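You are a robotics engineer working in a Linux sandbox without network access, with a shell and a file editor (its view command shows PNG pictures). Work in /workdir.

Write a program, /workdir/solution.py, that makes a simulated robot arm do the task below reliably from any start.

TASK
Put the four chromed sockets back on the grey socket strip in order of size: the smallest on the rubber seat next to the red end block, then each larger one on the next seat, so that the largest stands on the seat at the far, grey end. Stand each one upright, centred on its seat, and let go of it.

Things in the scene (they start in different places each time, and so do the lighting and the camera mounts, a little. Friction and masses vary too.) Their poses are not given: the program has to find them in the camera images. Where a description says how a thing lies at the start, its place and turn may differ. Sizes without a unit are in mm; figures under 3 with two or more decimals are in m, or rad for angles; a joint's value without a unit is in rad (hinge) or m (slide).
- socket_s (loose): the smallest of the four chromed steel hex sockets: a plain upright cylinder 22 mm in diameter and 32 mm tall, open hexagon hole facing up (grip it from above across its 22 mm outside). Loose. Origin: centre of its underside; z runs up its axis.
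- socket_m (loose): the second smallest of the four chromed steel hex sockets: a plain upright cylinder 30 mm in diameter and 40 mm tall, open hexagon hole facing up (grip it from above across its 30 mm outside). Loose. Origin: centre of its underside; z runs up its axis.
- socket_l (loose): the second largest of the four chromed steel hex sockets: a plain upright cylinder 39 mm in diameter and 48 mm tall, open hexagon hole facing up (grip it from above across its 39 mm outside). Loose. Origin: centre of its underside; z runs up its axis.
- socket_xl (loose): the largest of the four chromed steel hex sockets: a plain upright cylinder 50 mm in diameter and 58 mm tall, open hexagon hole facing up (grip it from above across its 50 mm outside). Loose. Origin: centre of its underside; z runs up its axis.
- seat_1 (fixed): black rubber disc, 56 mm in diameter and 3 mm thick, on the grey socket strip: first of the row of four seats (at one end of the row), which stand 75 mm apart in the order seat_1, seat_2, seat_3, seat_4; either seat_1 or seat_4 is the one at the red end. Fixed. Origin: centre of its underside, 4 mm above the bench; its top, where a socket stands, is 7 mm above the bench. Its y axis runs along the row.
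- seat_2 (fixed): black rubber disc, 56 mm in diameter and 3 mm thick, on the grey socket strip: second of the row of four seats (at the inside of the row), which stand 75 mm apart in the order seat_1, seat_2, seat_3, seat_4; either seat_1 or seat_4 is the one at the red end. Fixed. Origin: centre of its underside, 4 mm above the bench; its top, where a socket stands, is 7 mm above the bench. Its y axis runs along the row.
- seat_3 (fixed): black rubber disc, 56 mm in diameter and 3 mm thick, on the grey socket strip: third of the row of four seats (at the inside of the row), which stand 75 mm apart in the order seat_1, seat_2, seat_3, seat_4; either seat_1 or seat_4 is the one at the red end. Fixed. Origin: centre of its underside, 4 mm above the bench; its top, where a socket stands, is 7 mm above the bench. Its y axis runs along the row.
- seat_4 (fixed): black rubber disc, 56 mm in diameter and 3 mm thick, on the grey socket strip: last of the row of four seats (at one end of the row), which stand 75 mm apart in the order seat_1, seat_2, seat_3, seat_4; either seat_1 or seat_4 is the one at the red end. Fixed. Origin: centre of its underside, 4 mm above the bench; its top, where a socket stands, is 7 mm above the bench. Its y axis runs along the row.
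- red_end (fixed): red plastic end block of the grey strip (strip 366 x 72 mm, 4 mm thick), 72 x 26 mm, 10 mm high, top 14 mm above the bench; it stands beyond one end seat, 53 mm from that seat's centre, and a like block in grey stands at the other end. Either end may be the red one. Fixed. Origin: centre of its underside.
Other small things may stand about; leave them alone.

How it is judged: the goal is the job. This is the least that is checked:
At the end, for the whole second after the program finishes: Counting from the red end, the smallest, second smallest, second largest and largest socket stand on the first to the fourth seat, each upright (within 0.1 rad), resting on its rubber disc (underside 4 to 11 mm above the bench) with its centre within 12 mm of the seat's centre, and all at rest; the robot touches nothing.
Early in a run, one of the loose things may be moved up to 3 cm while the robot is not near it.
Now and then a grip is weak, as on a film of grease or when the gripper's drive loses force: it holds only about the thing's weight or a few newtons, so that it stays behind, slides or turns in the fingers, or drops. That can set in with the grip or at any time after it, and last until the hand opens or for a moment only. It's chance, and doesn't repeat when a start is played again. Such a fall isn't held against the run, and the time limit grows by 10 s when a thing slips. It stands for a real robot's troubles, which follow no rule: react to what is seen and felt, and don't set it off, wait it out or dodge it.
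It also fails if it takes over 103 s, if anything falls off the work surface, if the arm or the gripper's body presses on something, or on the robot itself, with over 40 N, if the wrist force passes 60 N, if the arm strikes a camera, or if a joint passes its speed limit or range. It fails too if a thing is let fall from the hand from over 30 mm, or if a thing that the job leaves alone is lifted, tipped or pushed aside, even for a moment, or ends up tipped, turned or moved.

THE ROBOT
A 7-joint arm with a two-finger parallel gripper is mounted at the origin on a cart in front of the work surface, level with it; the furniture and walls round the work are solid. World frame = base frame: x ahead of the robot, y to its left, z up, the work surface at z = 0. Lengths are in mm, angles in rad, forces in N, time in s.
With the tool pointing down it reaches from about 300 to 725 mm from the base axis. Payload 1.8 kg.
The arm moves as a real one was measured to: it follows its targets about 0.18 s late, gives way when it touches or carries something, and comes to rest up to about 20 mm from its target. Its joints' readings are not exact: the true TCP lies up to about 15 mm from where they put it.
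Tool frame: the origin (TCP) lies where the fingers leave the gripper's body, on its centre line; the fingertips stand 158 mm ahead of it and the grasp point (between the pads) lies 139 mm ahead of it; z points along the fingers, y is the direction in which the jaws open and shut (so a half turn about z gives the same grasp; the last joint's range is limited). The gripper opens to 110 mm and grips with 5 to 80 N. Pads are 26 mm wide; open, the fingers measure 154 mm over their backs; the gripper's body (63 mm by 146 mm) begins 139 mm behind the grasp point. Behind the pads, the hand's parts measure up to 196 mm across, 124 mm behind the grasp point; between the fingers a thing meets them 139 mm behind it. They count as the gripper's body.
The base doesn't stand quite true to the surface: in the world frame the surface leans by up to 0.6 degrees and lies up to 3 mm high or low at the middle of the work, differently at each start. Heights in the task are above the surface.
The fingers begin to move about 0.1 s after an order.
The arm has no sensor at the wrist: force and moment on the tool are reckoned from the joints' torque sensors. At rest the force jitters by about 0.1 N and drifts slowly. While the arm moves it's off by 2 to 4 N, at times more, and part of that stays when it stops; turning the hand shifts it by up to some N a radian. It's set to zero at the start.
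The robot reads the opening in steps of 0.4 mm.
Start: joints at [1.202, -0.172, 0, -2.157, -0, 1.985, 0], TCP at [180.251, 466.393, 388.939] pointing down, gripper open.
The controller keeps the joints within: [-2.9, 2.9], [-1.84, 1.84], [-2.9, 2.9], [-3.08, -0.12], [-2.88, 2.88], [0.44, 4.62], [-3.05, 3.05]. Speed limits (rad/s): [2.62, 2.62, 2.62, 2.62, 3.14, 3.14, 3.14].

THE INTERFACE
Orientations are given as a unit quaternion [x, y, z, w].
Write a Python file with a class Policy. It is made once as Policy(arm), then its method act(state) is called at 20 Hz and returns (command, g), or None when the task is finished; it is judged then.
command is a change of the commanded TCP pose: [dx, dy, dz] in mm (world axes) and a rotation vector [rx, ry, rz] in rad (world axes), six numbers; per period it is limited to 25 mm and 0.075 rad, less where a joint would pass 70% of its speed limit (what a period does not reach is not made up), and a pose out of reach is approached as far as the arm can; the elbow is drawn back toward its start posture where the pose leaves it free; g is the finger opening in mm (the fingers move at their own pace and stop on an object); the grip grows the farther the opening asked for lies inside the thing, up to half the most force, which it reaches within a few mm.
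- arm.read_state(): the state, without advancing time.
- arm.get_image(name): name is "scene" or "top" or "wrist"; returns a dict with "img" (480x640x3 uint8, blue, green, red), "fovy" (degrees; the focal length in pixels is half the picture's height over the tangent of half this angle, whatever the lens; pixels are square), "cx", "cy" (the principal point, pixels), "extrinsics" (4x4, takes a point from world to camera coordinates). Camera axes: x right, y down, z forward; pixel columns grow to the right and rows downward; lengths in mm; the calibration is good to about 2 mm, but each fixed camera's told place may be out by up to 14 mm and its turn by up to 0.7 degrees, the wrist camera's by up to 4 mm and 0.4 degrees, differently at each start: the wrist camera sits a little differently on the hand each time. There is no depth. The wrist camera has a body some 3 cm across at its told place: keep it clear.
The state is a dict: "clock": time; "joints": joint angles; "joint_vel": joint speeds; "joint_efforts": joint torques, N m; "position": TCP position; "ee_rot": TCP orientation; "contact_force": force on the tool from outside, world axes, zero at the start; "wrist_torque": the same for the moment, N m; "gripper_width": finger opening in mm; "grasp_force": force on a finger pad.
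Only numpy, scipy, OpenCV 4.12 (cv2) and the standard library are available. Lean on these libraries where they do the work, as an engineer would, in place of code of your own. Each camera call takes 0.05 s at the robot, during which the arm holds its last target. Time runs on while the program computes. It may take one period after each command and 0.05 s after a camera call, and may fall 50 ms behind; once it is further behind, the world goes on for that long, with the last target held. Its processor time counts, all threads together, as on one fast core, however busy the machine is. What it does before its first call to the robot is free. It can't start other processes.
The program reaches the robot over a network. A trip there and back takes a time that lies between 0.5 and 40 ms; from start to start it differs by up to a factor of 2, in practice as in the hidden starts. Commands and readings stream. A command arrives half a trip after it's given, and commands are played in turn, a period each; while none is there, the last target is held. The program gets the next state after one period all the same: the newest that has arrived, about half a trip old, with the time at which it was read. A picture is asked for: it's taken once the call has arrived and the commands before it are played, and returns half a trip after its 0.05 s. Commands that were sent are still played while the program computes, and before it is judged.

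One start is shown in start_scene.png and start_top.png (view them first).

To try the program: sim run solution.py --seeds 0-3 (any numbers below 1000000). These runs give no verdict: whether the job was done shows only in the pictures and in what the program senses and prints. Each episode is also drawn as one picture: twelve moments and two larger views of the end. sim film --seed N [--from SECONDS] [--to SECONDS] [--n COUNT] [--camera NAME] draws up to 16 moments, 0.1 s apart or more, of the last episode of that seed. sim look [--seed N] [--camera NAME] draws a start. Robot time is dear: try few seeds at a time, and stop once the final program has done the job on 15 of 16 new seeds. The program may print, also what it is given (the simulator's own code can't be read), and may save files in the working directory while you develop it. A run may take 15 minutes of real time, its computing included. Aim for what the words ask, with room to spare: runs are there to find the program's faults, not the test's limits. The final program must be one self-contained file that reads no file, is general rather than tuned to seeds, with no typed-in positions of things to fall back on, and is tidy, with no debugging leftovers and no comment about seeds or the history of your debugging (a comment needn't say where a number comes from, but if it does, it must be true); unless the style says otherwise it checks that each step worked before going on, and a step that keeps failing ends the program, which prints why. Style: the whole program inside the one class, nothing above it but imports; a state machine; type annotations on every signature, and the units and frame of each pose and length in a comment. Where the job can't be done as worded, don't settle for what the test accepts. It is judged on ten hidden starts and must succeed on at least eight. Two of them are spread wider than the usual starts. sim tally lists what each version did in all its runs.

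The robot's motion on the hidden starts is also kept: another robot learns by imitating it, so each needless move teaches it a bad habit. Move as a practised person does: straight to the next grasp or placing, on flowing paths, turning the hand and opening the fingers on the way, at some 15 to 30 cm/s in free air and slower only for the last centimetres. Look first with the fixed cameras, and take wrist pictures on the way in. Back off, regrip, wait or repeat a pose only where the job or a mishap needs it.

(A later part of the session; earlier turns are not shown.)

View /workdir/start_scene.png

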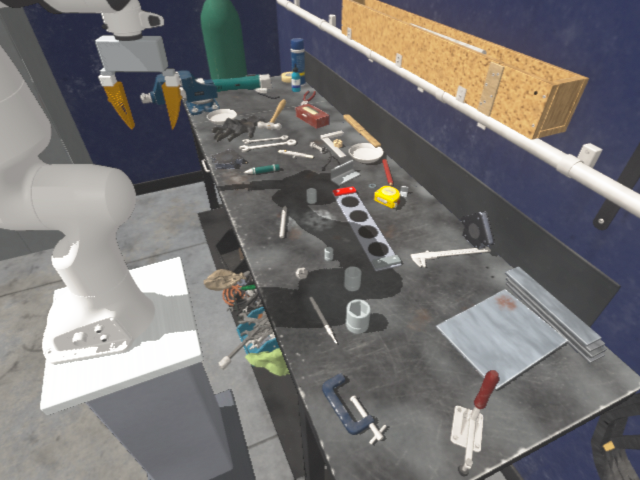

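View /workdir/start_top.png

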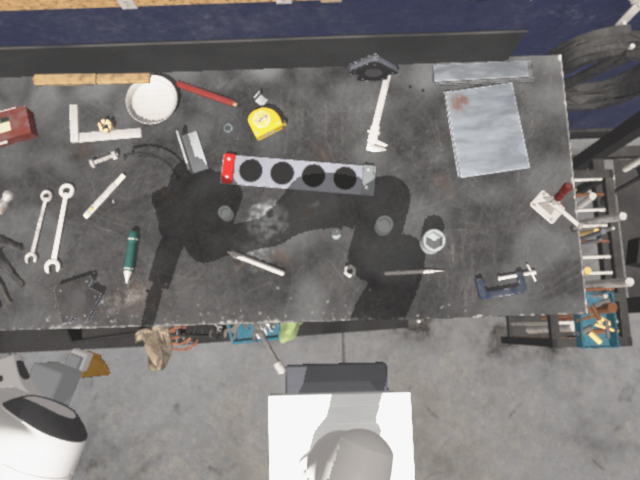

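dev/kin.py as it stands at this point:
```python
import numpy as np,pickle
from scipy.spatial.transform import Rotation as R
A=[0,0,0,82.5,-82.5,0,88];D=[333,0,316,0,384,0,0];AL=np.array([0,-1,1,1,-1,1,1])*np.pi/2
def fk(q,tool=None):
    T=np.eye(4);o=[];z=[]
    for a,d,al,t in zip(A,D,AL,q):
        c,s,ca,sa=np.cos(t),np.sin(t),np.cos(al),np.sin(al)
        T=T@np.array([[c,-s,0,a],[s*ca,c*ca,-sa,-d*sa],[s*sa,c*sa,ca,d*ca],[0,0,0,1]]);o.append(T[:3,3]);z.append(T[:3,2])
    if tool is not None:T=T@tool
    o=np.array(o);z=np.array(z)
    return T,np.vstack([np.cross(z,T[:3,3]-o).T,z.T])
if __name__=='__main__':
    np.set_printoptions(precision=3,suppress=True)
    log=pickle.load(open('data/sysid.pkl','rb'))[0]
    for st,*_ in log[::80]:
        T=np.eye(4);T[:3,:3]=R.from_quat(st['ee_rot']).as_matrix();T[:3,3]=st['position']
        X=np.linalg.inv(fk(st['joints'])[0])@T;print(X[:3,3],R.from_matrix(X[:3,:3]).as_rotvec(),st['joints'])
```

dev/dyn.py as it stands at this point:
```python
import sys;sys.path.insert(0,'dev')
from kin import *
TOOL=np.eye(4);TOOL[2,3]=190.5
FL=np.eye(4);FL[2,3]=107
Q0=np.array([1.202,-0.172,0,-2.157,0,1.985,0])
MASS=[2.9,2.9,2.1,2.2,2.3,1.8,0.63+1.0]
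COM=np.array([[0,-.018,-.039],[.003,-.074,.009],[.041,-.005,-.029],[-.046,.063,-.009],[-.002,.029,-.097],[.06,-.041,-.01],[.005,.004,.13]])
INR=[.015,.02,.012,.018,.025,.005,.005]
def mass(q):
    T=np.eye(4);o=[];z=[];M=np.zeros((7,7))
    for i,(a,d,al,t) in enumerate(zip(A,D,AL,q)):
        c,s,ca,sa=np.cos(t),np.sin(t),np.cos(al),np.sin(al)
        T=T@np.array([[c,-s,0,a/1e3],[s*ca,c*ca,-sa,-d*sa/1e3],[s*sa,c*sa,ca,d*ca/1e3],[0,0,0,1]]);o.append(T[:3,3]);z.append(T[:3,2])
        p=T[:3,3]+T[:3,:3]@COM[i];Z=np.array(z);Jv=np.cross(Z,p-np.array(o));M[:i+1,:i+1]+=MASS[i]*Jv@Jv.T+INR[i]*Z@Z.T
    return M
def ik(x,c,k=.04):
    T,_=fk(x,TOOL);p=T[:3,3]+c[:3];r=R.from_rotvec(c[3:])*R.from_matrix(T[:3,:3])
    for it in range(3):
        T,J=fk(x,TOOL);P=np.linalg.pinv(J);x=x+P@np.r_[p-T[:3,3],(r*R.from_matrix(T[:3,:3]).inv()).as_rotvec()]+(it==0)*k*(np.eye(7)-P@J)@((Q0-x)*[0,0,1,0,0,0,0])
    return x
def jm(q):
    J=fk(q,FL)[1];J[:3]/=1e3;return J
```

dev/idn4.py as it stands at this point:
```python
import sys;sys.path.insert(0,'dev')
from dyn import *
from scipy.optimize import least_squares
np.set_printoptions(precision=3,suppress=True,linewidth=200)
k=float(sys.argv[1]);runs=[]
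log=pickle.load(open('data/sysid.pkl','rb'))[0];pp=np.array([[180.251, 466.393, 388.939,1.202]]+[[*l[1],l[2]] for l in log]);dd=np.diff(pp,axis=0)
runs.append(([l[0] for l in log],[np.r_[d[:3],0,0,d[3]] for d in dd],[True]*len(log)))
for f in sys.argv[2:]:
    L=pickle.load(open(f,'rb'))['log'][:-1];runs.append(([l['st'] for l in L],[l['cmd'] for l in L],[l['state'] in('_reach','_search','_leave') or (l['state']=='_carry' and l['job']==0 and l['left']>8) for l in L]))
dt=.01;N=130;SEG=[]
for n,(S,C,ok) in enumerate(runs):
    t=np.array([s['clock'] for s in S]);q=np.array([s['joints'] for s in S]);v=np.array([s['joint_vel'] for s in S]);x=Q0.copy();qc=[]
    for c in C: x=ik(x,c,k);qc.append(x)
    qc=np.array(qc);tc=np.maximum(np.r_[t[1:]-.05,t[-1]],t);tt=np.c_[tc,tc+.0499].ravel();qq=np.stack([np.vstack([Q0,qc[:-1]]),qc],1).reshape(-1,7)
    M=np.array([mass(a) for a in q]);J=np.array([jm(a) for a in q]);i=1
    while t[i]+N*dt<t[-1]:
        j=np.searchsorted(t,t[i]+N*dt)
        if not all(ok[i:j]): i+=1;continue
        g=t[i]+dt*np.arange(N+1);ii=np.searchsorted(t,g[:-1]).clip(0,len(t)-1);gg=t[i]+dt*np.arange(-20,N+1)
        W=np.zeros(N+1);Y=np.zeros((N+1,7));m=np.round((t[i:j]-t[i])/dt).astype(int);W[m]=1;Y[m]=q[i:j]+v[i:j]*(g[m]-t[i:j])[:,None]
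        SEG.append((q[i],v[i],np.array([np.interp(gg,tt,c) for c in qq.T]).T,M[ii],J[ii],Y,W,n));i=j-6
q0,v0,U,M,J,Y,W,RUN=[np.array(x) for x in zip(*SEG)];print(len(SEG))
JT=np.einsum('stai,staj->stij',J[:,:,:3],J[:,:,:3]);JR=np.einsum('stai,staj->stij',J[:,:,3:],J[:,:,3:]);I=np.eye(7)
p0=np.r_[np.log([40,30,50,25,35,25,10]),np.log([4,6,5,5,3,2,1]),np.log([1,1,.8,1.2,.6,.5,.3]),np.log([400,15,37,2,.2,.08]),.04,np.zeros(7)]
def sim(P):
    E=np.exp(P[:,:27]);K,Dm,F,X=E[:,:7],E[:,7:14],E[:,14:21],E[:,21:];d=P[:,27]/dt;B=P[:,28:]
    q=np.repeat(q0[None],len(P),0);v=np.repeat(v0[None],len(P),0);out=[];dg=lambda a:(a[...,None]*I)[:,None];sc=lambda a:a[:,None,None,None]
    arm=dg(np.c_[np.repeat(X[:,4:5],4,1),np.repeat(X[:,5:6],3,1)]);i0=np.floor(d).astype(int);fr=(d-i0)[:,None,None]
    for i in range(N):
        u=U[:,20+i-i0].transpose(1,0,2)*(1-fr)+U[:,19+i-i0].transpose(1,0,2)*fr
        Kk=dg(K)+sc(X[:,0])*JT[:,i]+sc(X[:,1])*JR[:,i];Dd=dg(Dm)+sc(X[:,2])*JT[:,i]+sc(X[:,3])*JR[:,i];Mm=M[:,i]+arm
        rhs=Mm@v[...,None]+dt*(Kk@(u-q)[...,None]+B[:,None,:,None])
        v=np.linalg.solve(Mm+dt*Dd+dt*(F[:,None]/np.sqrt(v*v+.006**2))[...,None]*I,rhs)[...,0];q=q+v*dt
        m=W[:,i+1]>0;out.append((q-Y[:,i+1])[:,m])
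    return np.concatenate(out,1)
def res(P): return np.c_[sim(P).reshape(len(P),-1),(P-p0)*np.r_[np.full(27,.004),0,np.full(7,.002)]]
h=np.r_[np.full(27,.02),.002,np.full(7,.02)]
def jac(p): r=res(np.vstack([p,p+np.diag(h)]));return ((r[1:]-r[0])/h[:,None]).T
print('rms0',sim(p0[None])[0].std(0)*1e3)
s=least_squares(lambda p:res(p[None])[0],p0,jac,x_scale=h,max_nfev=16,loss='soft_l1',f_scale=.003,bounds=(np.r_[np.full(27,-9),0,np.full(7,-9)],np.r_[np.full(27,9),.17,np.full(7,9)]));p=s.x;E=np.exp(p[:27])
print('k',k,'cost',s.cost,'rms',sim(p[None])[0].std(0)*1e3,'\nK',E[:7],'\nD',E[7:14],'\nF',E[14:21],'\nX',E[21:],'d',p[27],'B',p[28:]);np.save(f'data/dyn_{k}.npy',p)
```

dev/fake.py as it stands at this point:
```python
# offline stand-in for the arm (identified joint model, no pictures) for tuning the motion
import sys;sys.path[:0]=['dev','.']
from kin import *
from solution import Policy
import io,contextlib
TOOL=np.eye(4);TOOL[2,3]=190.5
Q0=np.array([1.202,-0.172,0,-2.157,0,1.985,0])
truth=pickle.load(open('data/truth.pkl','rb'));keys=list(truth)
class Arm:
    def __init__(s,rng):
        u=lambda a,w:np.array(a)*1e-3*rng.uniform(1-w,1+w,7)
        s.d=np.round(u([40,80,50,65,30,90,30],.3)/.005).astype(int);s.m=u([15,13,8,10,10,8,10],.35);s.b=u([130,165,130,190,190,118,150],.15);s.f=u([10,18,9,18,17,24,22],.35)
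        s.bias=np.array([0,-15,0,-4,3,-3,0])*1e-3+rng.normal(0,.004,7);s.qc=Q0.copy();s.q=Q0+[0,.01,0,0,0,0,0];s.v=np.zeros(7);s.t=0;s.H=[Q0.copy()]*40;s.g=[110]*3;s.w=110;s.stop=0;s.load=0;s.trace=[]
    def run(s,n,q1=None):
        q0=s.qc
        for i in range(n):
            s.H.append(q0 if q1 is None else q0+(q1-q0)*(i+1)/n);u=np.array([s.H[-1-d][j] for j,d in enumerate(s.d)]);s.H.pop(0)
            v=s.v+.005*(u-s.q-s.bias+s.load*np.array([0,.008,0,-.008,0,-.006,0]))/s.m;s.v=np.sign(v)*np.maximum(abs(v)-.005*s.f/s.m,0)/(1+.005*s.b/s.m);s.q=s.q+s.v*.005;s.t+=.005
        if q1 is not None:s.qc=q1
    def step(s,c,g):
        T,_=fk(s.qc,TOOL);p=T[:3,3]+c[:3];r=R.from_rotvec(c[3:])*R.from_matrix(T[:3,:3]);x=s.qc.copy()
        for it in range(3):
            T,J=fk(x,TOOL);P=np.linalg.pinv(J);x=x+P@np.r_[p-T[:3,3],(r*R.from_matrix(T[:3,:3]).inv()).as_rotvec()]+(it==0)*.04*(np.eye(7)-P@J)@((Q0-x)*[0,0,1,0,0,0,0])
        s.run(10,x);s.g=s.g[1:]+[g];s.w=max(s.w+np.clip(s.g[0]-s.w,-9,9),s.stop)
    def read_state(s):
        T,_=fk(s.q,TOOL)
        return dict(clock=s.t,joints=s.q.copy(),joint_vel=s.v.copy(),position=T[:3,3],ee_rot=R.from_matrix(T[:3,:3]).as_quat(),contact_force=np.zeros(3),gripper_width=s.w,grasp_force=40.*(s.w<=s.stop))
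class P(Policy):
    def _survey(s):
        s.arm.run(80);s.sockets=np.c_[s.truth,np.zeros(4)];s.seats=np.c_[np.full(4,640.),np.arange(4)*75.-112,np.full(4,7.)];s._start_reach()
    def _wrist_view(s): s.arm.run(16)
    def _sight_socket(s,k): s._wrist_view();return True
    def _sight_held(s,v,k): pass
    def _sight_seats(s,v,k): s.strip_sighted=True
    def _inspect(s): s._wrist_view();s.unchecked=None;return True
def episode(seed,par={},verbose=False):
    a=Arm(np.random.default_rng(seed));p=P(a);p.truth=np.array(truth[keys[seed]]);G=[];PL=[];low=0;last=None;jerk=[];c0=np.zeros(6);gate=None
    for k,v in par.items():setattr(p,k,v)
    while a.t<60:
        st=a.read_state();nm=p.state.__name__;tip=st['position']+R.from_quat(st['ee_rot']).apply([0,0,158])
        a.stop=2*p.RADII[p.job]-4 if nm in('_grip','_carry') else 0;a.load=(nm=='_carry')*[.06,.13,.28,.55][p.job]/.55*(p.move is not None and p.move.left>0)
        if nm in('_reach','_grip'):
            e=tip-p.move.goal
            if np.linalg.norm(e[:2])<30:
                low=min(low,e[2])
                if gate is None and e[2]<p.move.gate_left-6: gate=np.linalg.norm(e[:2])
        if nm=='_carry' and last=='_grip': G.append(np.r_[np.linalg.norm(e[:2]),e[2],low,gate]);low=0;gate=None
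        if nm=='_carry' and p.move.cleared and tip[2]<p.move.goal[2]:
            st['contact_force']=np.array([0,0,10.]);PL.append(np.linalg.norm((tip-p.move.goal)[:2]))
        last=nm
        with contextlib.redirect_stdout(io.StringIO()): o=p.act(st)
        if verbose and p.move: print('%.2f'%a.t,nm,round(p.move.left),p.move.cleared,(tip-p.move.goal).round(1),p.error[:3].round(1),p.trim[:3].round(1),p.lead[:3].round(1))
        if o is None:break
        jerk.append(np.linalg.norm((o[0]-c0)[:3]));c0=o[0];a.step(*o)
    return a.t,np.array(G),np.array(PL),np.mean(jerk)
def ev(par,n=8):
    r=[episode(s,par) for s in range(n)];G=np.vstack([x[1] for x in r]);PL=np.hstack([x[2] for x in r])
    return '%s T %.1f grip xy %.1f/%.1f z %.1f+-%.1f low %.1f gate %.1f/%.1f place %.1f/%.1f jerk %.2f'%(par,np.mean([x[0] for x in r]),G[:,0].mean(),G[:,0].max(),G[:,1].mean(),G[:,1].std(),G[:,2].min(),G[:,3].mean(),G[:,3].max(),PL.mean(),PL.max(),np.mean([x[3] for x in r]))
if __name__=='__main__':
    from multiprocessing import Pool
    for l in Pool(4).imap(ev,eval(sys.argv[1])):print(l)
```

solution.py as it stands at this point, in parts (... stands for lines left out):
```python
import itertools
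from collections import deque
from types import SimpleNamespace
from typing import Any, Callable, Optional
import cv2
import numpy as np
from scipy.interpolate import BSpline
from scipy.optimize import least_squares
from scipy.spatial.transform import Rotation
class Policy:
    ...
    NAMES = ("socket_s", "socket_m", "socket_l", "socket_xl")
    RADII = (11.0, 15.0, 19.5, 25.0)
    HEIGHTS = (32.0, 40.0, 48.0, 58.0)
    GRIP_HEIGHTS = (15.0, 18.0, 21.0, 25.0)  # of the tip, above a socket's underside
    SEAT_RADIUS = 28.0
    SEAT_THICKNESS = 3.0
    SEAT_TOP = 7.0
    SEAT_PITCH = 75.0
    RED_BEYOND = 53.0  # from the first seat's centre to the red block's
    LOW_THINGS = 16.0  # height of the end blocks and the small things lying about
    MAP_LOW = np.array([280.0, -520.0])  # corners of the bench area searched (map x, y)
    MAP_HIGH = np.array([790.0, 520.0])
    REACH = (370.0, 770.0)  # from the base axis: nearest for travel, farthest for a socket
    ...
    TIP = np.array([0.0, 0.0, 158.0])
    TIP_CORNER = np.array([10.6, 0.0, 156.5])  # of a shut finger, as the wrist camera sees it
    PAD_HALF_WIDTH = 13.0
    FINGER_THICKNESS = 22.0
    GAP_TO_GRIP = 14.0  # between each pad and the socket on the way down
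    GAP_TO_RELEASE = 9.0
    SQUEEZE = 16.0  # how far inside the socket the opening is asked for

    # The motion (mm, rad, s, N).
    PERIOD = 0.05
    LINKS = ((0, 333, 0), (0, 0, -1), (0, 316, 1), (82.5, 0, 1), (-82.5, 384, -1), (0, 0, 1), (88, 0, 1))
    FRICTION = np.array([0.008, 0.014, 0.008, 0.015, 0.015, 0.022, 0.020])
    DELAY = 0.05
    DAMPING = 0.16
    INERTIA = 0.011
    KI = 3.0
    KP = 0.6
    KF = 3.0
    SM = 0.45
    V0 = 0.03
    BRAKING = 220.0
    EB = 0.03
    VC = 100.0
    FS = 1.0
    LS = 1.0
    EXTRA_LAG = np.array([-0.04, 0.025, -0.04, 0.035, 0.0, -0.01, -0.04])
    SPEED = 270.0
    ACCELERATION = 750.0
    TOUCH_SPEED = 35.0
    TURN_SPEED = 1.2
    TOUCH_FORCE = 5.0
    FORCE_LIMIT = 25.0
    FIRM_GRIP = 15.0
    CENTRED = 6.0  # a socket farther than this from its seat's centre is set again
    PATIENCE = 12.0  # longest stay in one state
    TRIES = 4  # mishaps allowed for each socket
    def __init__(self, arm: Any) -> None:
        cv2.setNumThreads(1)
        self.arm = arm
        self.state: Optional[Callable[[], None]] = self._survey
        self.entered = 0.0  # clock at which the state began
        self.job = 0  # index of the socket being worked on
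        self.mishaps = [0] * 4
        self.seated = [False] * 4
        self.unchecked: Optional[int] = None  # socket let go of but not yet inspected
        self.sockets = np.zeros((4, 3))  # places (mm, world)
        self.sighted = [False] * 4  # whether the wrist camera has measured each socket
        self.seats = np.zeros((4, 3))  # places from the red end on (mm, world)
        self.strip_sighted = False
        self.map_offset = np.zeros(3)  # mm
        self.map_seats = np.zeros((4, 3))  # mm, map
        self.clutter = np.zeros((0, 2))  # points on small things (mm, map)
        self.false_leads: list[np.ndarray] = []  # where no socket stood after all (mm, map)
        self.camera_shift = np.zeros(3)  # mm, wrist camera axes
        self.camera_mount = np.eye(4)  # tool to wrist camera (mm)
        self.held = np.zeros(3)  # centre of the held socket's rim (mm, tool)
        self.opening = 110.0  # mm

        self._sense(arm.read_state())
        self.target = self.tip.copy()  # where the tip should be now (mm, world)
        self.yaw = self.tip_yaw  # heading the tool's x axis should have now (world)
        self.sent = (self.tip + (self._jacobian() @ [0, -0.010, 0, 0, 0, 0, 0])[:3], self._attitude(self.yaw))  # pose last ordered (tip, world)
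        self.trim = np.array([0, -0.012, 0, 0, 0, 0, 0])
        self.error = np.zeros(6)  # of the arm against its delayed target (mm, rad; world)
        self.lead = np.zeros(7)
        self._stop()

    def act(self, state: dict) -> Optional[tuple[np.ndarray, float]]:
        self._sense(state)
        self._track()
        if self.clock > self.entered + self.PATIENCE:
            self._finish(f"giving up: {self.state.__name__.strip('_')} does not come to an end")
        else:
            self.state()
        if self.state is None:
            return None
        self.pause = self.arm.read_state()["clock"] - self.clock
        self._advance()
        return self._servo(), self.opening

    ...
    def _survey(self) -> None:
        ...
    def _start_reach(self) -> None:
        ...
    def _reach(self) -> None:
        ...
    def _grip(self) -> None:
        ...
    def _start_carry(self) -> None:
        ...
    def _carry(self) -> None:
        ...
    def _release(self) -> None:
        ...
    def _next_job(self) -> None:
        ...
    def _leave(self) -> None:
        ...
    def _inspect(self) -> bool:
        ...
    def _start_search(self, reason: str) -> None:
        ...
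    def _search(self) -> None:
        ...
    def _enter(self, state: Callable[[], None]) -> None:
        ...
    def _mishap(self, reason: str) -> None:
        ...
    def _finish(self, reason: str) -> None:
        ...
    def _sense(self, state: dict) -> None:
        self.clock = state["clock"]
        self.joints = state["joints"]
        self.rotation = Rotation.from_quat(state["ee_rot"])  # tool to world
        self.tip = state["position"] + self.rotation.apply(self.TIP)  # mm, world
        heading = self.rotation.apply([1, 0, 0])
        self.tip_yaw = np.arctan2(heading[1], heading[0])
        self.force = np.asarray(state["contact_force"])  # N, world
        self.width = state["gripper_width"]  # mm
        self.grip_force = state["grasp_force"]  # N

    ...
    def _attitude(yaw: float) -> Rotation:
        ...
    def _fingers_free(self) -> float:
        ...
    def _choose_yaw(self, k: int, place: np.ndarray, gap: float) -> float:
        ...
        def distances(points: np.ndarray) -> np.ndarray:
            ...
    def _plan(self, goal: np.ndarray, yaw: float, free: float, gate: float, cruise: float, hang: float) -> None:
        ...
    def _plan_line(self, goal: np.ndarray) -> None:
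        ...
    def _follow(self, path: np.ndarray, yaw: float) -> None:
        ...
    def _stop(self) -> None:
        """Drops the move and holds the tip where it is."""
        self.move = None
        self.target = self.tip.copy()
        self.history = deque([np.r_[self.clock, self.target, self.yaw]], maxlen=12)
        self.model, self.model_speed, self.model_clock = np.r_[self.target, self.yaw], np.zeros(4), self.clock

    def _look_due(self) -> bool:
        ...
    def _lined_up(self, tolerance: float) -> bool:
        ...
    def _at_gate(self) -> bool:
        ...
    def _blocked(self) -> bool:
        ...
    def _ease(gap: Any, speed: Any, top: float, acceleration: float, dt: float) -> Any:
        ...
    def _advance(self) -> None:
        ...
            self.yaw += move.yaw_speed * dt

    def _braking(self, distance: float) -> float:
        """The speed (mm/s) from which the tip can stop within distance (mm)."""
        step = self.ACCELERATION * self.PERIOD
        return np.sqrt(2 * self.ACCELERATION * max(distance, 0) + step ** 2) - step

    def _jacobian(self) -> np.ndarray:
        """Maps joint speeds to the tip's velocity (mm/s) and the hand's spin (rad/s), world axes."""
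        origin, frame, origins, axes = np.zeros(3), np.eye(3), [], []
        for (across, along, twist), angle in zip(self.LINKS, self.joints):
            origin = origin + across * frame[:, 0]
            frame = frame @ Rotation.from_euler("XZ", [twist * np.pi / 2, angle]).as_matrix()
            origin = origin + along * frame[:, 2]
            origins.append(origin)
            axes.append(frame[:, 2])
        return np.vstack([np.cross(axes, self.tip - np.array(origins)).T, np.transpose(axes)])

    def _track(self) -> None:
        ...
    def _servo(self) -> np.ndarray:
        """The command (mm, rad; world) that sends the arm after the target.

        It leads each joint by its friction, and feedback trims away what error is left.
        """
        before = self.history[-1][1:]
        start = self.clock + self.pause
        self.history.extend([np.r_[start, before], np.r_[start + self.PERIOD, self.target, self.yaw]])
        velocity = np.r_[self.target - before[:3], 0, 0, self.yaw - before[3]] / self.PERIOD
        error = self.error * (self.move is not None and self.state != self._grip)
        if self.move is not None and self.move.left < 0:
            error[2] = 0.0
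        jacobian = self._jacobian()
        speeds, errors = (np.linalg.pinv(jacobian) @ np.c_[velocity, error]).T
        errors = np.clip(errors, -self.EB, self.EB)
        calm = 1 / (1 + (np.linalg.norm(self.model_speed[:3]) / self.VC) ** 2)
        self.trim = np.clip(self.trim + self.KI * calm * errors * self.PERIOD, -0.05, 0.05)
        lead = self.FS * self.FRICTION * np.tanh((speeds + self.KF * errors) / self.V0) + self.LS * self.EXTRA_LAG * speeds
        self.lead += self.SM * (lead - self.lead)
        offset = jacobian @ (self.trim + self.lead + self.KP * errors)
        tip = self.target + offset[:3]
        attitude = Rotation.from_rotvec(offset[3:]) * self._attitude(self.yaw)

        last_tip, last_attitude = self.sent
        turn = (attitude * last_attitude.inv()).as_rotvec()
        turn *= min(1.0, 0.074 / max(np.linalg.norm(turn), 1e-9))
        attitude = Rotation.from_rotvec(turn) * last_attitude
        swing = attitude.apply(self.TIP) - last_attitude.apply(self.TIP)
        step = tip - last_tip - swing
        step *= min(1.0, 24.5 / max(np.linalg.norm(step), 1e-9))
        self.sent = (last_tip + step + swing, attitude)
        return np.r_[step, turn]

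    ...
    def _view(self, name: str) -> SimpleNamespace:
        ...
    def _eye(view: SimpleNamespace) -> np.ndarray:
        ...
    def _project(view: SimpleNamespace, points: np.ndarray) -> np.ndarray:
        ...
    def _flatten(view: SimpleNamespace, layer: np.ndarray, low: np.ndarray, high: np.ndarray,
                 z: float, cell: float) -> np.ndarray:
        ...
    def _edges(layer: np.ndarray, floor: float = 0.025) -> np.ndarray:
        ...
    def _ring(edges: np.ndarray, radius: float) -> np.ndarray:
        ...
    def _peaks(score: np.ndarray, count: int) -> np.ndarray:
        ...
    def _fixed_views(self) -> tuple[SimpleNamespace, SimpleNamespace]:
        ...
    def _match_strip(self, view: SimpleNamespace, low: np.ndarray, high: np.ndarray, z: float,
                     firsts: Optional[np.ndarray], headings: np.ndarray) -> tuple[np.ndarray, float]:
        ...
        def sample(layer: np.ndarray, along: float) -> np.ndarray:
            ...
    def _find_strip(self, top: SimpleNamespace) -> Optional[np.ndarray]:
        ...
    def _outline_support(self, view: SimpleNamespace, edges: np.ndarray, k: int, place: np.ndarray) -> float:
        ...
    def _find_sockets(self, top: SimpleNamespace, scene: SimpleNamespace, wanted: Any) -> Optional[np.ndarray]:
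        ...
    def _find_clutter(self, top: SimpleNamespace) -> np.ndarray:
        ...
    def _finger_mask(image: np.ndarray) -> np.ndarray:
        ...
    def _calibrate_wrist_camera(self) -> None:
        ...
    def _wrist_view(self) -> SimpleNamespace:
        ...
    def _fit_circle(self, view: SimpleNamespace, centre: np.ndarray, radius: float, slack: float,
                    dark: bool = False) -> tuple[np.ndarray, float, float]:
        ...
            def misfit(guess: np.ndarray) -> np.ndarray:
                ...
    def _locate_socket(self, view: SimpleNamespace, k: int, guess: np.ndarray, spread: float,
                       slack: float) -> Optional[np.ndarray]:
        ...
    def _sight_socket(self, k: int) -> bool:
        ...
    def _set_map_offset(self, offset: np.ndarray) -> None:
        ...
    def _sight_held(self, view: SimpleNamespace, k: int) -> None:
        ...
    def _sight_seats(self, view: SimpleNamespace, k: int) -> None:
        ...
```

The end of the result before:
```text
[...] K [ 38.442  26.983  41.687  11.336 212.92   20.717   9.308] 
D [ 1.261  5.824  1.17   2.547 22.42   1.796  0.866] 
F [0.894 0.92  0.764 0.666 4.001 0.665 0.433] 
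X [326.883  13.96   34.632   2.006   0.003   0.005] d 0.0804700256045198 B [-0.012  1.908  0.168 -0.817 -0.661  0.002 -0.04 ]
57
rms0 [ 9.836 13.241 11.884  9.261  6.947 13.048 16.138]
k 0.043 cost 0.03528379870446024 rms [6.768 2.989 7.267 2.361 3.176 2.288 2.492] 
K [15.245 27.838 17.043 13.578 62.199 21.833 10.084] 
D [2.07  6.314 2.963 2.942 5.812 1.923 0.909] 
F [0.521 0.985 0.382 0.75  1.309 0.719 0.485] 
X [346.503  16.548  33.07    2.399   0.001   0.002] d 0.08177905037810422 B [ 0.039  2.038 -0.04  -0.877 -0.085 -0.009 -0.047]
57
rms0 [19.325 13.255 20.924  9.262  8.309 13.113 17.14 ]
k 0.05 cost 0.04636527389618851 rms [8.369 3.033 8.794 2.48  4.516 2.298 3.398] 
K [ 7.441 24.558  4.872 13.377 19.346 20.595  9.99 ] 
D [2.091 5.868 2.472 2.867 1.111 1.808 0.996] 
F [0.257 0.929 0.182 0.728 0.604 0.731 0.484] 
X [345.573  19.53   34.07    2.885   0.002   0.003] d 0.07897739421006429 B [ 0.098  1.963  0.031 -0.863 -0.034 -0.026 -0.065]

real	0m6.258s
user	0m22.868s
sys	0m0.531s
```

```bash
cd /workdir; python3 - <<'E'
s=open('dev/idn4.py').read()
s=s.replace("out.append((q-Y[:,i+1])[:,m])","out.append((TS[:,i]@(q-Y[:,i+1])[...,None])[:,m,:,0])")
s=s.replace("I=np.eye(7)\n","I=np.eye(7)\nTS=np.zeros(J.shape[:2]+(7,7));TS[:,:,:3]=J[:,:,:3]+np.cross(J[:,:,3:],[0,0,-.24],axis=2);TS[:,:,3:6]=.3*J[:,:,3:];TS[:,:,6,2]=.03\n")
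s=s.replace("f_scale=.003","f_scale=.0015").replace("np.full(27,.004)","np.full(27,.006)").replace("max_nfev=16","max_nfev=30").replace("np.log([400,15,37,2,.2,.08])","np.log([400,15,37,2,.05,.02])")
open('dev/idn4.py','w').write(s)
E
export OMP_NUM_THREADS=1; rm /tmp/id_*; time (for k in 0.041 0.043 0.045 0.047; do python3 dev/idn4.py $k data/id_1.pkl data/id_2.pkl > /tmp/id_$k.txt 2>&1 & done; wait); cat /tmp/id_*.txt
```

```text
57
Traceback (most recent call last):
  File "/workdir/dev/idn4.py", line 24, in <module>
    TS=np.zeros(J.shape[:2]+(7,7));TS[:,:,:3]=J[:,:,:3]+np.cross(J[:,:,3:],[0,0,-.24],axis=2);TS[:,:,3:6]=.3*J[:,:,3:];TS[:,:,6,2]=.03
                                                        ~~~~~~~~^^^^^^^^^^^^^^^^^^^^^^^^^^^^^
numpy.exceptions.AxisError: axisb: axis 2 is out of bounds for array of dimension 1
57
Traceback (most recent call last):
  File "/workdir/dev/idn4.py", line 24, in <module>
    TS=np.zeros(J.shape[:2]+(7,7));TS[:,:,:3]=J[:,:,:3]+np.cross(J[:,:,3:],[0,0,-.24],axis=2);TS[:,:,3:6]=.3*J[:,:,3:];TS[:,:,6,2]=.03
                                                        ~~~~~~~~^^^^^^^^^^^^^^^^^^^^^^^^^^^^^
numpy.exceptions.AxisError: axisb: axis 2 is out of bounds for array of dimension 1
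57
Traceback (most recent call last):
  File "/workdir/dev/idn4.py", line 24, in <module>
    TS=np.zeros(J.shape[:2]+(7,7));TS[:,:,:3]=J[:,:,:3]+np.cross(J[:,:,3:],[0,0,-.24],axis=2);TS[:,:,3:6]=.3*J[:,:,3:];TS[:,:,6,2]=.03
                                                        ~~~~~~~~^^^^^^^^^^^^^^^^^^^^^^^^^^^^^
numpy.exceptions.AxisError: axisb: axis 2 is out of bounds for array of dimension 1
57
Traceback (most recent call last):
  File "/workdir/dev/idn4.py", line 24, in <module>
    TS=np.zeros(J.shape[:2]+(7,7));TS[:,:,:3]=J[:,:,:3]+np.cross(J[:,:,3:],[0,0,-.24],axis=2);TS[:,:,3:6]=.3*J[:,:,3:];TS[:,:,6,2]=.03
                                                        ~~~~~~~~^^^^^^^^^^^^^^^^^^^^^^^^^^^^^
numpy.exceptions.AxisError: axisb: axis 2 is out of bounds for array of dimension 1

real	0m2.375s
user	0m8.600s
sys	0m0.349s
```

```bash
cd /workdir; sed -i 's/\[0,0,-.24\],axis=2)/[0,0,-.24],axisa=2,axisc=2)/' dev/idn4.py
export OMP_NUM_THREADS=1; rm /tmp/id_*; time (for k in 0.041 0.043 0.045 0.047; do python3 dev/idn4.py $k data/id_1.pkl data/id_2.pkl > /tmp/id_$k.txt 2>&1 & done; wait); cat /tmp/id_*.txt
```

```text
57
Traceback (most recent call last):
  File "/workdir/dev/idn4.py", line 40, in <module>
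    print('rms0',sim(p0[None])[0].std(0)*1e3)
                 ~~~^^^^^^^^^^
  File "/workdir/dev/idn4.py", line 36, in sim
    return np.concatenate(out,1)
           ~~~~~~~~~~~~~~^^^^^^^
ValueError: all the input array dimensions except for the concatenation axis must match exactly, but along dimension 0, the array at index 0 has size 0 and the array at index 4 has size 56
57
Traceback (most recent call last):
  File "/workdir/dev/idn4.py", line 40, in <module>
    print('rms0',sim(p0[None])[0].std(0)*1e3)
                 ~~~^^^^^^^^^^
  File "/workdir/dev/idn4.py", line 36, in sim
    return np.concatenate(out,1)
           ~~~~~~~~~~~~~~^^^^^^^
ValueError: all the input array dimensions except for the concatenation axis must match exactly, but along dimension 0, the array at index 0 has size 0 and the array at index 4 has size 56
57
Traceback (most recent call last):
  File "/workdir/dev/idn4.py", line 40, in <module>
    print('rms0',sim(p0[None])[0].std(0)*1e3)
                 ~~~^^^^^^^^^^
  File "/workdir/dev/idn4.py", line 36, in sim
    return np.concatenate(out,1)
           ~~~~~~~~~~~~~~^^^^^^^
ValueError: all the input array dimensions except for the concatenation axis must match exactly, but along dimension 0, the array at index 0 has size 0 and the array at index 4 has size 56
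57
Traceback (most recent call last):
  File "/workdir/dev/idn4.py", line 40, in <module>
    print('rms0',sim(p0[None])[0].std(0)*1e3)
                 ~~~^^^^^^^^^^
  File "/workdir/dev/idn4.py", line 36, in sim
    return np.concatenate(out,1)
           ~~~~~~~~~~~~~~^^^^^^^
ValueError: all the input array dimensions except for the concatenation axis must match exactly, but along dimension 0, the array at index 0 has size 0 and the array at index 4 has size 56

real	0m2.339s
user	0m8.575s
sys	0m0.384s
```

```bash
cd /workdir; sed -i 's/\[:,m,:,0\])/[...,0][:,m])/' dev/idn4.py
export OMP_NUM_THREADS=1; rm /tmp/id_*; time (for k in 0.041 0.043 0.045 0.047; do python3 dev/idn4.py $k data/id_1.pkl data/id_2.pkl > /tmp/id_$k.txt 2>&1 & done; wait); cat /tmp/id_*.txt
```

```text
57
rms0 [4.604 5.451 5.144 1.452 2.271 3.814 0.335]
k 0.041 cost 0.0013626229843240788 rms [0.637 0.85  0.67  0.532 0.494 0.426 0.305] 
K [49.716 31.441 62.741 24.717 46.625 22.85  10.712] 
D [5.851 7.115 4.522 4.829 3.444 1.699 0.939] 
F [0.777 1.094 0.821 0.91  1.03  0.785 0.5  ] 
X [353.226  17.351  32.142   2.338   0.058   0.009] d 0.08846989285951924 B [ 0.007  2.217 -0.012 -0.933 -0.107 -0.019 -0.049]
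57
rms0 [4.607 5.456 5.135 1.434 2.274 3.812 0.354]
k 0.043 cost 0.0013747145220271333 rms [0.637 0.855 0.664 0.53  0.5   0.44  0.308] 
K [49.049 31.103 57.383 24.755 45.221 23.145 10.889] 
D [5.661 7.079 4.19  4.845 3.214 1.72  0.958] 
F [0.83  1.094 0.811 0.916 1.005 0.798 0.508] 
X [355.058  17.6    32.262   2.368   0.058   0.01 ] d 0.08829671495089494 B [ 0.068  2.221 -0.093 -0.938 -0.096 -0.018 -0.052]
57
rms0 [4.61  5.465 5.126 1.424 2.276 3.813 0.412]
k 0.045 cost 0.0014319038612192264 rms [0.639 0.874 0.66  0.54  0.504 0.463 0.349] 
K [47.409 30.688 51.945 24.778 44.075 23.494 11.062] 
D [5.356 7.035 3.86  4.856 3.02  1.746 0.975] 
F [0.88  1.093 0.8   0.923 0.986 0.814 0.517] 
X [357.703  17.869  32.49    2.403   0.059   0.01 ] d 0.088112349592659 B [ 0.115  2.225 -0.145 -0.945 -0.088 -0.016 -0.055]
57
rms0 [4.613 5.476 5.116 1.421 2.278 3.814 0.491]
k 0.047 cost 0.0015204929322765058 rms [0.642 0.904 0.659 0.558 0.509 0.492 0.409] 
K [44.676 30.229 46.792 24.783 43.127 23.876 11.222] 
D [4.962 6.984 3.586 4.864 2.846 1.774 0.991] 
F [0.915 1.093 0.784 0.931 0.972 0.83  0.526] 
X [360.941  18.138  32.81    2.437   0.061   0.01 ] d 0.08790512026466613 B [ 0.151  2.229 -0.176 -0.953 -0.082 -0.014 -0.057]

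real	0m7.072s
user	0m25.672s
sys	0m0.401s
```

```bash
cd /workdir; python3 - <<'E'
s=open('solution.py').read()
a=s.index("    def _jacobian(self)");b=s.index("        tip = self.target + offset[:3]")
s=s[:a]+'''    def _jacobian(self, point: np.ndarray) -> np.ndarray:
        """Maps joint speeds to the velocity of point (mm, world) on the hand and to its spin."""
        origin, frame, origins, axes = np.zeros(3), np.eye(3), [], []
        for (across, along, twist), angle in zip(self.LINKS, self.joints):
            origin = origin + across * frame[:, 0]
            frame = frame @ Rotation.from_euler("XZ", [twist * np.pi / 2, angle]).as_matrix()
            origin = origin + along * frame[:, 2]
            origins.append(origin)
            axes.append(frame[:, 2])
        return np.vstack([np.cross(axes, point - np.array(origins)).T, np.transpose(axes)])

    def _run_ideal(self) -> None:
        """Runs an ideal arm, evenly damped and free of friction, to the end of the coming period."""
        clock, pose, speed = self.ideal[-1][0], self.ideal[-1][1:5], self.ideal[-1][5:]
        end, target = self.arm.read_state()["clock"] + self.PERIOD, np.r_[self.target, self.yaw]
        while clock < end - 0.005:
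            clock += 0.01
            pull = target + (self.last_target - target) * np.clip((end - clock) / self.PERIOD, 0, 1) - pose
            self.ideal_acc = (pull - self.IDEAL_LAG * speed) / self.IDEAL_INERTIA
            speed = speed + 0.01 * self.ideal_acc
            pose = pose + 0.01 * speed
            self.ideal.append(np.r_[clock, pose, speed])
        self.last_target = target

    def _servo(self) -> np.ndarray:
        """The command (mm, rad; world) that makes the soft arm follow the target as the ideal one does."""
        self._run_ideal()
        past = np.array(self.ideal)
        due = np.array([np.interp(self.clock - self.DELAY, past[:, 0], column) for column in past.T[1:]])
        self.error = np.r_[due[:3] - self.tip, (self._attitude(due[3]) * self.rotation.inv()).as_rotvec()]
        at_tip = self._jacobian(self.tip)
        at_flange = self._jacobian(self.tip - self.rotation.apply(self.TIP - self.FLANGE)) / [[1e3]] * 1
        at_flange[3:] *= 1e3
        stiffness = np.diag(self.JOINT_STIFFNESS) + at_flange.T * self.HAND_STIFFNESS @ at_flange
        damping = np.diag(self.JOINT_DAMPING) + at_flange.T * self.HAND_DAMPING @ at_flange

        error = self.error + self.TD * (np.insert(due[4:], 3, [0, 0]) - at_tip @ self.joint_speeds)
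        error *= self.move is not None and self.state != self._grip
        if self.move is not None and self.move.left < 0:
            error[2] = 0.0
        bound = np.repeat([8.0, 0.03], 3)
        error = np.clip(error, -bound, bound)
        self.trim = np.clip(self.trim + self.KI * error * self.PERIOD, -3 * bound, 3 * bound)
        inverse = np.linalg.pinv(at_tip)
        twist = np.insert(past[-1, 5:], 3, [0, 0])
        acc = np.insert(self.ideal_acc, 3, [0, 0])
        speeds = inverse @ twist
        heading = speeds + inverse @ (self.KF * error + self.TA * acc)
        torques = self.FS * self.FRICTION * np.tanh(heading / self.V0) - self.SAG + at_flange[2] * self.load
        torques += self.LS * (damping - self.IDEAL_LAG * stiffness) @ speeds
        torques += self.MS * (at_flange[:3].T @ at_flange[:3] * self.MASS - self.IDEAL_INERTIA * stiffness) @ inverse @ acc
        self.lead += self.SM * (at_tip @ np.linalg.solve(stiffness, torques) - self.lead)
        offset = self.trim + self.lead + self.KP * error
'''+s[b:]
a=s.index("    FRICTION = ");b=s.index("    SPEED = 270")
s=s[:a]+'''    FLANGE = np.array([0.0, 0.0, -83.5])
    FRICTION = np.array([0.8, 1.1, 0.8, 0.9, 1.0, 0.8, 0.5])
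    SAG = np.array([0.0, 2.2, 0.0, -0.9, 0.0, 0.0, 0.0])
    JOINT_STIFFNESS = np.array([49.0, 31.0, 60.0, 25.0, 46.0, 23.0, 11.0])
    JOINT_DAMPING = np.array([5.8, 7.1, 4.4, 4.8, 3.3, 1.7, 0.95])
    HAND_STIFFNESS = np.repeat([355.0, 17.5], 3)
    HAND_DAMPING = np.repeat([32.0, 2.35], 3)
    WEIGHTS = (0.6, 1.3, 2.7, 5.3)
    DELAY = 0.088
    IDEAL_LAG = 0.15
    IDEAL_INERTIA = 0.008
    MASS = 6.0
    KI = 2.0
    KP = 0.3
    KF = 3.0
    TD = 0.1
    TA = 0.02
    SM = 0.7
    V0 = 0.02
    FS = 1.0
    LS = 1.0
    MS = 0.0
    BRAKING = 260.0
'''+s[b:]
s=s.replace("self.trim = np.array([0, -0.012, 0, 0, 0, 0, 0])","self.trim = np.zeros(6)").replace("self.lead = np.zeros(7)","self.lead = np.zeros(6)\n        self.load = 0.0")
s=s.replace("(self._jacobian() @ [0, -0.010, 0, 0, 0, 0, 0])[:3], self._attitude(self.yaw))","[-1, 0, 4.5], self._attitude(self.yaw))")
s=s.replace('''        self.history = deque([np.r_[self.clock, self.target, self.yaw]], maxlen=12)
        self.model, self.model_speed, self.model_clock = np.r_[self.target, self.yaw], np.zeros(4), self.clock
''','''        self.last_target = np.r_[self.target, self.yaw]
        self.ideal = deque([np.r_[self.clock, self.last_target, np.zeros(4)]], maxlen=40)
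''')
s=s.replace("        self._track()\n","").replace('''        self.pause = self.arm.read_state()["clock"] - self.clock\n''',"        self.load = self.WEIGHTS[self.job] * (self.state == self._carry)\n")
s=s.replace('self.joints = state["joints"]','self.joints, self.joint_speeds = state["joints"], state["joint_vel"]')
open('solution.py','w').write(s)

s=open('dev/fake.py').read()
s=s.replace("from kin import *","from dyn import *")
a=s.index("        u=lambda a,w");b=s.index("    def read_state")
s=s[:a]+'''        p=np.load('data/dyn_0.041.npy');E=np.exp(p[:27]);u=lambda w,n=7:rng.uniform(1-w,1+w,n)
        s.K,s.D,s.F,s.X=E[:7]*u(.1),E[7:14]*u(.1),E[14:21]*u(.2)*u(.15,1),E[21:]*u(.1,6);s.d=int(rng.integers(7,12));s.B=p[28:]*u(.4,1)+rng.normal(0,.15,7)*[1,1,1,1,.3,.3,.2];s.wf=u(.3,1)[0]
        s.qc=Q0.copy();s.q=Q0+[0,.01,0,0,0,0,0];s.v=np.zeros(7);s.t=0;s.H=[Q0.copy()]*20;s.g=[110]*3;s.w=110;s.stop=0;s.load=0
    def run(s,n,q1=None):
        q0=s.qc;n//=2;J=jm(s.q);JT=J[:3].T@J[:3];JR=J[3:].T@J[3:];X=s.X;dt=.01
        M=mass(s.q)+np.diag([X[4]]*4+[X[5]]*3)+JT*s.load/9.8;K=np.diag(s.K)+X[0]*JT+X[1]*JR;D=np.diag(s.D)+X[2]*JT+X[3]*JR
        for i in range(n):
            s.H.append(q0 if q1 is None else q0+(q1-q0)*(i+1)/n);u=s.H[-2-s.d];s.H.pop(0)
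            s.v=np.linalg.solve(M+dt*D+dt*np.diag(s.F/np.sqrt(s.v**2+.006**2)),M@s.v+dt*(K@(u-s.q)+s.B-J[2]*s.load*s.wf));s.q=s.q+s.v*dt;s.t+=dt
        if q1 is not None:s.qc=q1
    def step(s,c,g):
        s.run(10,ik(s.qc,c,.042));s.g=s.g[1:]+[g];s.w=max(s.w+np.clip(s.g[0]-s.w,-9,9),s.stop)
'''+s[b:]
s=s.replace("*[.06,.13,.28,.55][p.job]/.55*(p.move is not None and p.move.left>0)","*p.WEIGHTS[p.job]")
s=s.replace("PL.append(np.linalg.norm((tip-p.move.goal)[:2]))","PL.append([np.linalg.norm((tip-p.move.goal)[:2]),np.linalg.norm(p._jacobian(tip)[:3]@a.v)])")
s=s.replace("PL=np.hstack(","PL=np.vstack(").replace("place %.1f/%.1f jerk","place %.1f/%.1f v %.0f jerk").replace("PL.mean(),PL.max(),","PL[:,0].mean(),PL[:,0].max(),PL[:,1].mean(),")
open('dev/fake.py','w').write(s)
E
export OMP_NUM_THREADS=1; time python3 dev/fake.py "[{},dict(FS=0),dict(FS=.8),dict(LS=0),dict(MS=1),dict(MS=1,MASS=9),dict(KP=0),dict(KP=.7),dict(KI=1),dict(KI=3.5),dict(KF=0),dict(KF=6),dict(V0=.01),dict(V0=.04),dict(SM=1),dict(SM=.4),dict(BRAKING=180),dict(TD=0),dict(TD=.2),dict(TA=0),dict(TA=.06),dict(IDEAL_LAG=.19,IDEAL_INERTIA=.011),dict(IDEAL_LAG=.17,IDEAL_INERTIA=.012),dict(IDEAL_LAG=.12,IDEAL_INERTIA=.006)]"
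```

```text
{} T 25.0 grip xy 1.9/4.0 z -3.0+-1.4 low -7.3 gate 1.8/5.1 place 1.4/3.5 v 27 jerk 2.07
{'FS': 0} T 26.7 grip xy 2.5/7.4 z -3.2+-1.0 low -5.9 gate 4.5/7.4 place 1.8/4.5 v 29 jerk 1.49
{'FS': 0.8} T 25.1 grip xy 2.0/3.7 z -2.9+-1.3 low -7.1 gate 2.0/5.4 place 1.5/3.7 v 27 jerk 1.91
{'LS': 0} T 25.3 grip xy 2.9/5.4 z -0.0+-1.3 low -4.7 gate 6.2/9.1 place 3.0/5.0 v 28 jerk 2.01
{'MS': 1} T 25.7 grip xy 1.8/3.9 z -1.3+-1.5 low -6.7 gate 2.6/6.6 place 1.8/3.7 v 29 jerk 1.96
{'MS': 1, 'MASS': 9} T 26.4 grip xy 1.5/4.2 z -0.9+-0.6 low -4.4 gate 3.6/6.5 place 1.6/3.0 v 38 jerk 2.13
{'KP': 0} T 24.9 grip xy 1.6/3.1 z -4.2+-1.6 low -8.4 gate 2.7/5.6 place 1.6/4.0 v 35 jerk 1.86
{'KP': 0.7} T 25.9 grip xy 2.6/7.9 z -1.3+-1.8 low -7.3 gate 3.2/7.4 place 2.4/5.1 v 37 jerk 2.91
{'KI': 1} T 25.1 grip xy 1.7/3.1 z -2.9+-0.9 low -5.2 gate 1.7/4.2 place 1.7/3.1 v 27 jerk 1.98
{'KI': 3.5} T 25.2 grip xy 2.8/7.1 z -1.8+-2.3 low -9.1 gate 2.0/5.5 place 1.8/4.2 v 34 jerk 2.22
{'KF': 0} T 25.0 grip xy 1.7/5.0 z -3.4+-1.3 low -8.0 gate 2.1/5.2 place 1.8/4.4 v 28 jerk 1.84
{'KF': 6} T 25.3 grip xy 2.1/5.2 z -1.9+-1.6 low -6.6 gate 1.8/5.3 place 1.8/4.0 v 27 jerk 2.32
{'V0': 0.01} T 25.1 grip xy 2.1/5.1 z -2.8+-1.8 low -7.3 gate 1.7/5.0 place 1.6/3.5 v 29 jerk 2.24
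{'V0': 0.04} T 25.1 grip xy 1.7/3.4 z -2.7+-1.2 low -7.1 gate 1.8/5.1 place 1.6/3.4 v 24 jerk 1.88
{'SM': 1} T 24.9 grip xy 1.9/4.2 z -3.2+-1.1 low -6.8 gate 1.7/4.8 place 1.4/3.4 v 28 jerk 2.62
{'SM': 0.4} T 25.1 grip xy 1.6/3.4 z -2.4+-1.7 low -8.1 gate 2.2/6.1 place 1.8/4.1 v 26 jerk 1.67
{'BRAKING': 180} T 26.5 grip xy 1.4/3.6 z -2.2+-1.0 low -4.9 gate 1.6/4.3 place 1.7/3.0 v 26 jerk 1.84
{'TD': 0} T 25.1 grip xy 1.8/4.4 z -3.2+-2.8 low -8.7 gate 2.6/5.3 place 1.6/4.0 v 36 jerk 1.91
{'TD': 0.2} T 25.5 grip xy 1.8/5.5 z -1.6+-1.4 low -5.3 gate 1.9/4.6 place 1.8/3.1 v 28 jerk 2.49
{'TA': 0} T 25.0 grip xy 1.9/4.0 z -3.2+-1.3 low -7.5 gate 1.8/5.2 place 1.4/3.6 v 28 jerk 2.03
{'TA': 0.06} T 25.0 grip xy 1.8/3.8 z -2.3+-1.2 low -6.2 gate 1.8/4.8 place 1.5/3.1 v 27 jerk 2.09
{'IDEAL_LAG': 0.19, 'IDEAL_INERTIA': 0.011} T 25.8 grip xy 1.8/5.1 z -1.2+-0.8 low -3.8 gate 2.3/4.8 place 1.7/3.0 v 32 jerk 1.86
{'IDEAL_LAG': 0.17, 'IDEAL_INERTIA': 0.012} T 25.5 grip xy 1.8/5.0 z -2.1+-1.1 low -5.5 gate 2.7/4.6 place 1.9/3.7 v 31 jerk 1.84
{'IDEAL_LAG': 0.12, 'IDEAL_INERTIA': 0.006} T 24.5 grip xy 2.5/6.3 z -4.2+-1.7 low -9.1 gate 2.3/5.6 place 1.2/3.2 v 36 jerk 2.27

real	0m51.524s
user	3m19.768s
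sys	0m0.182s
```

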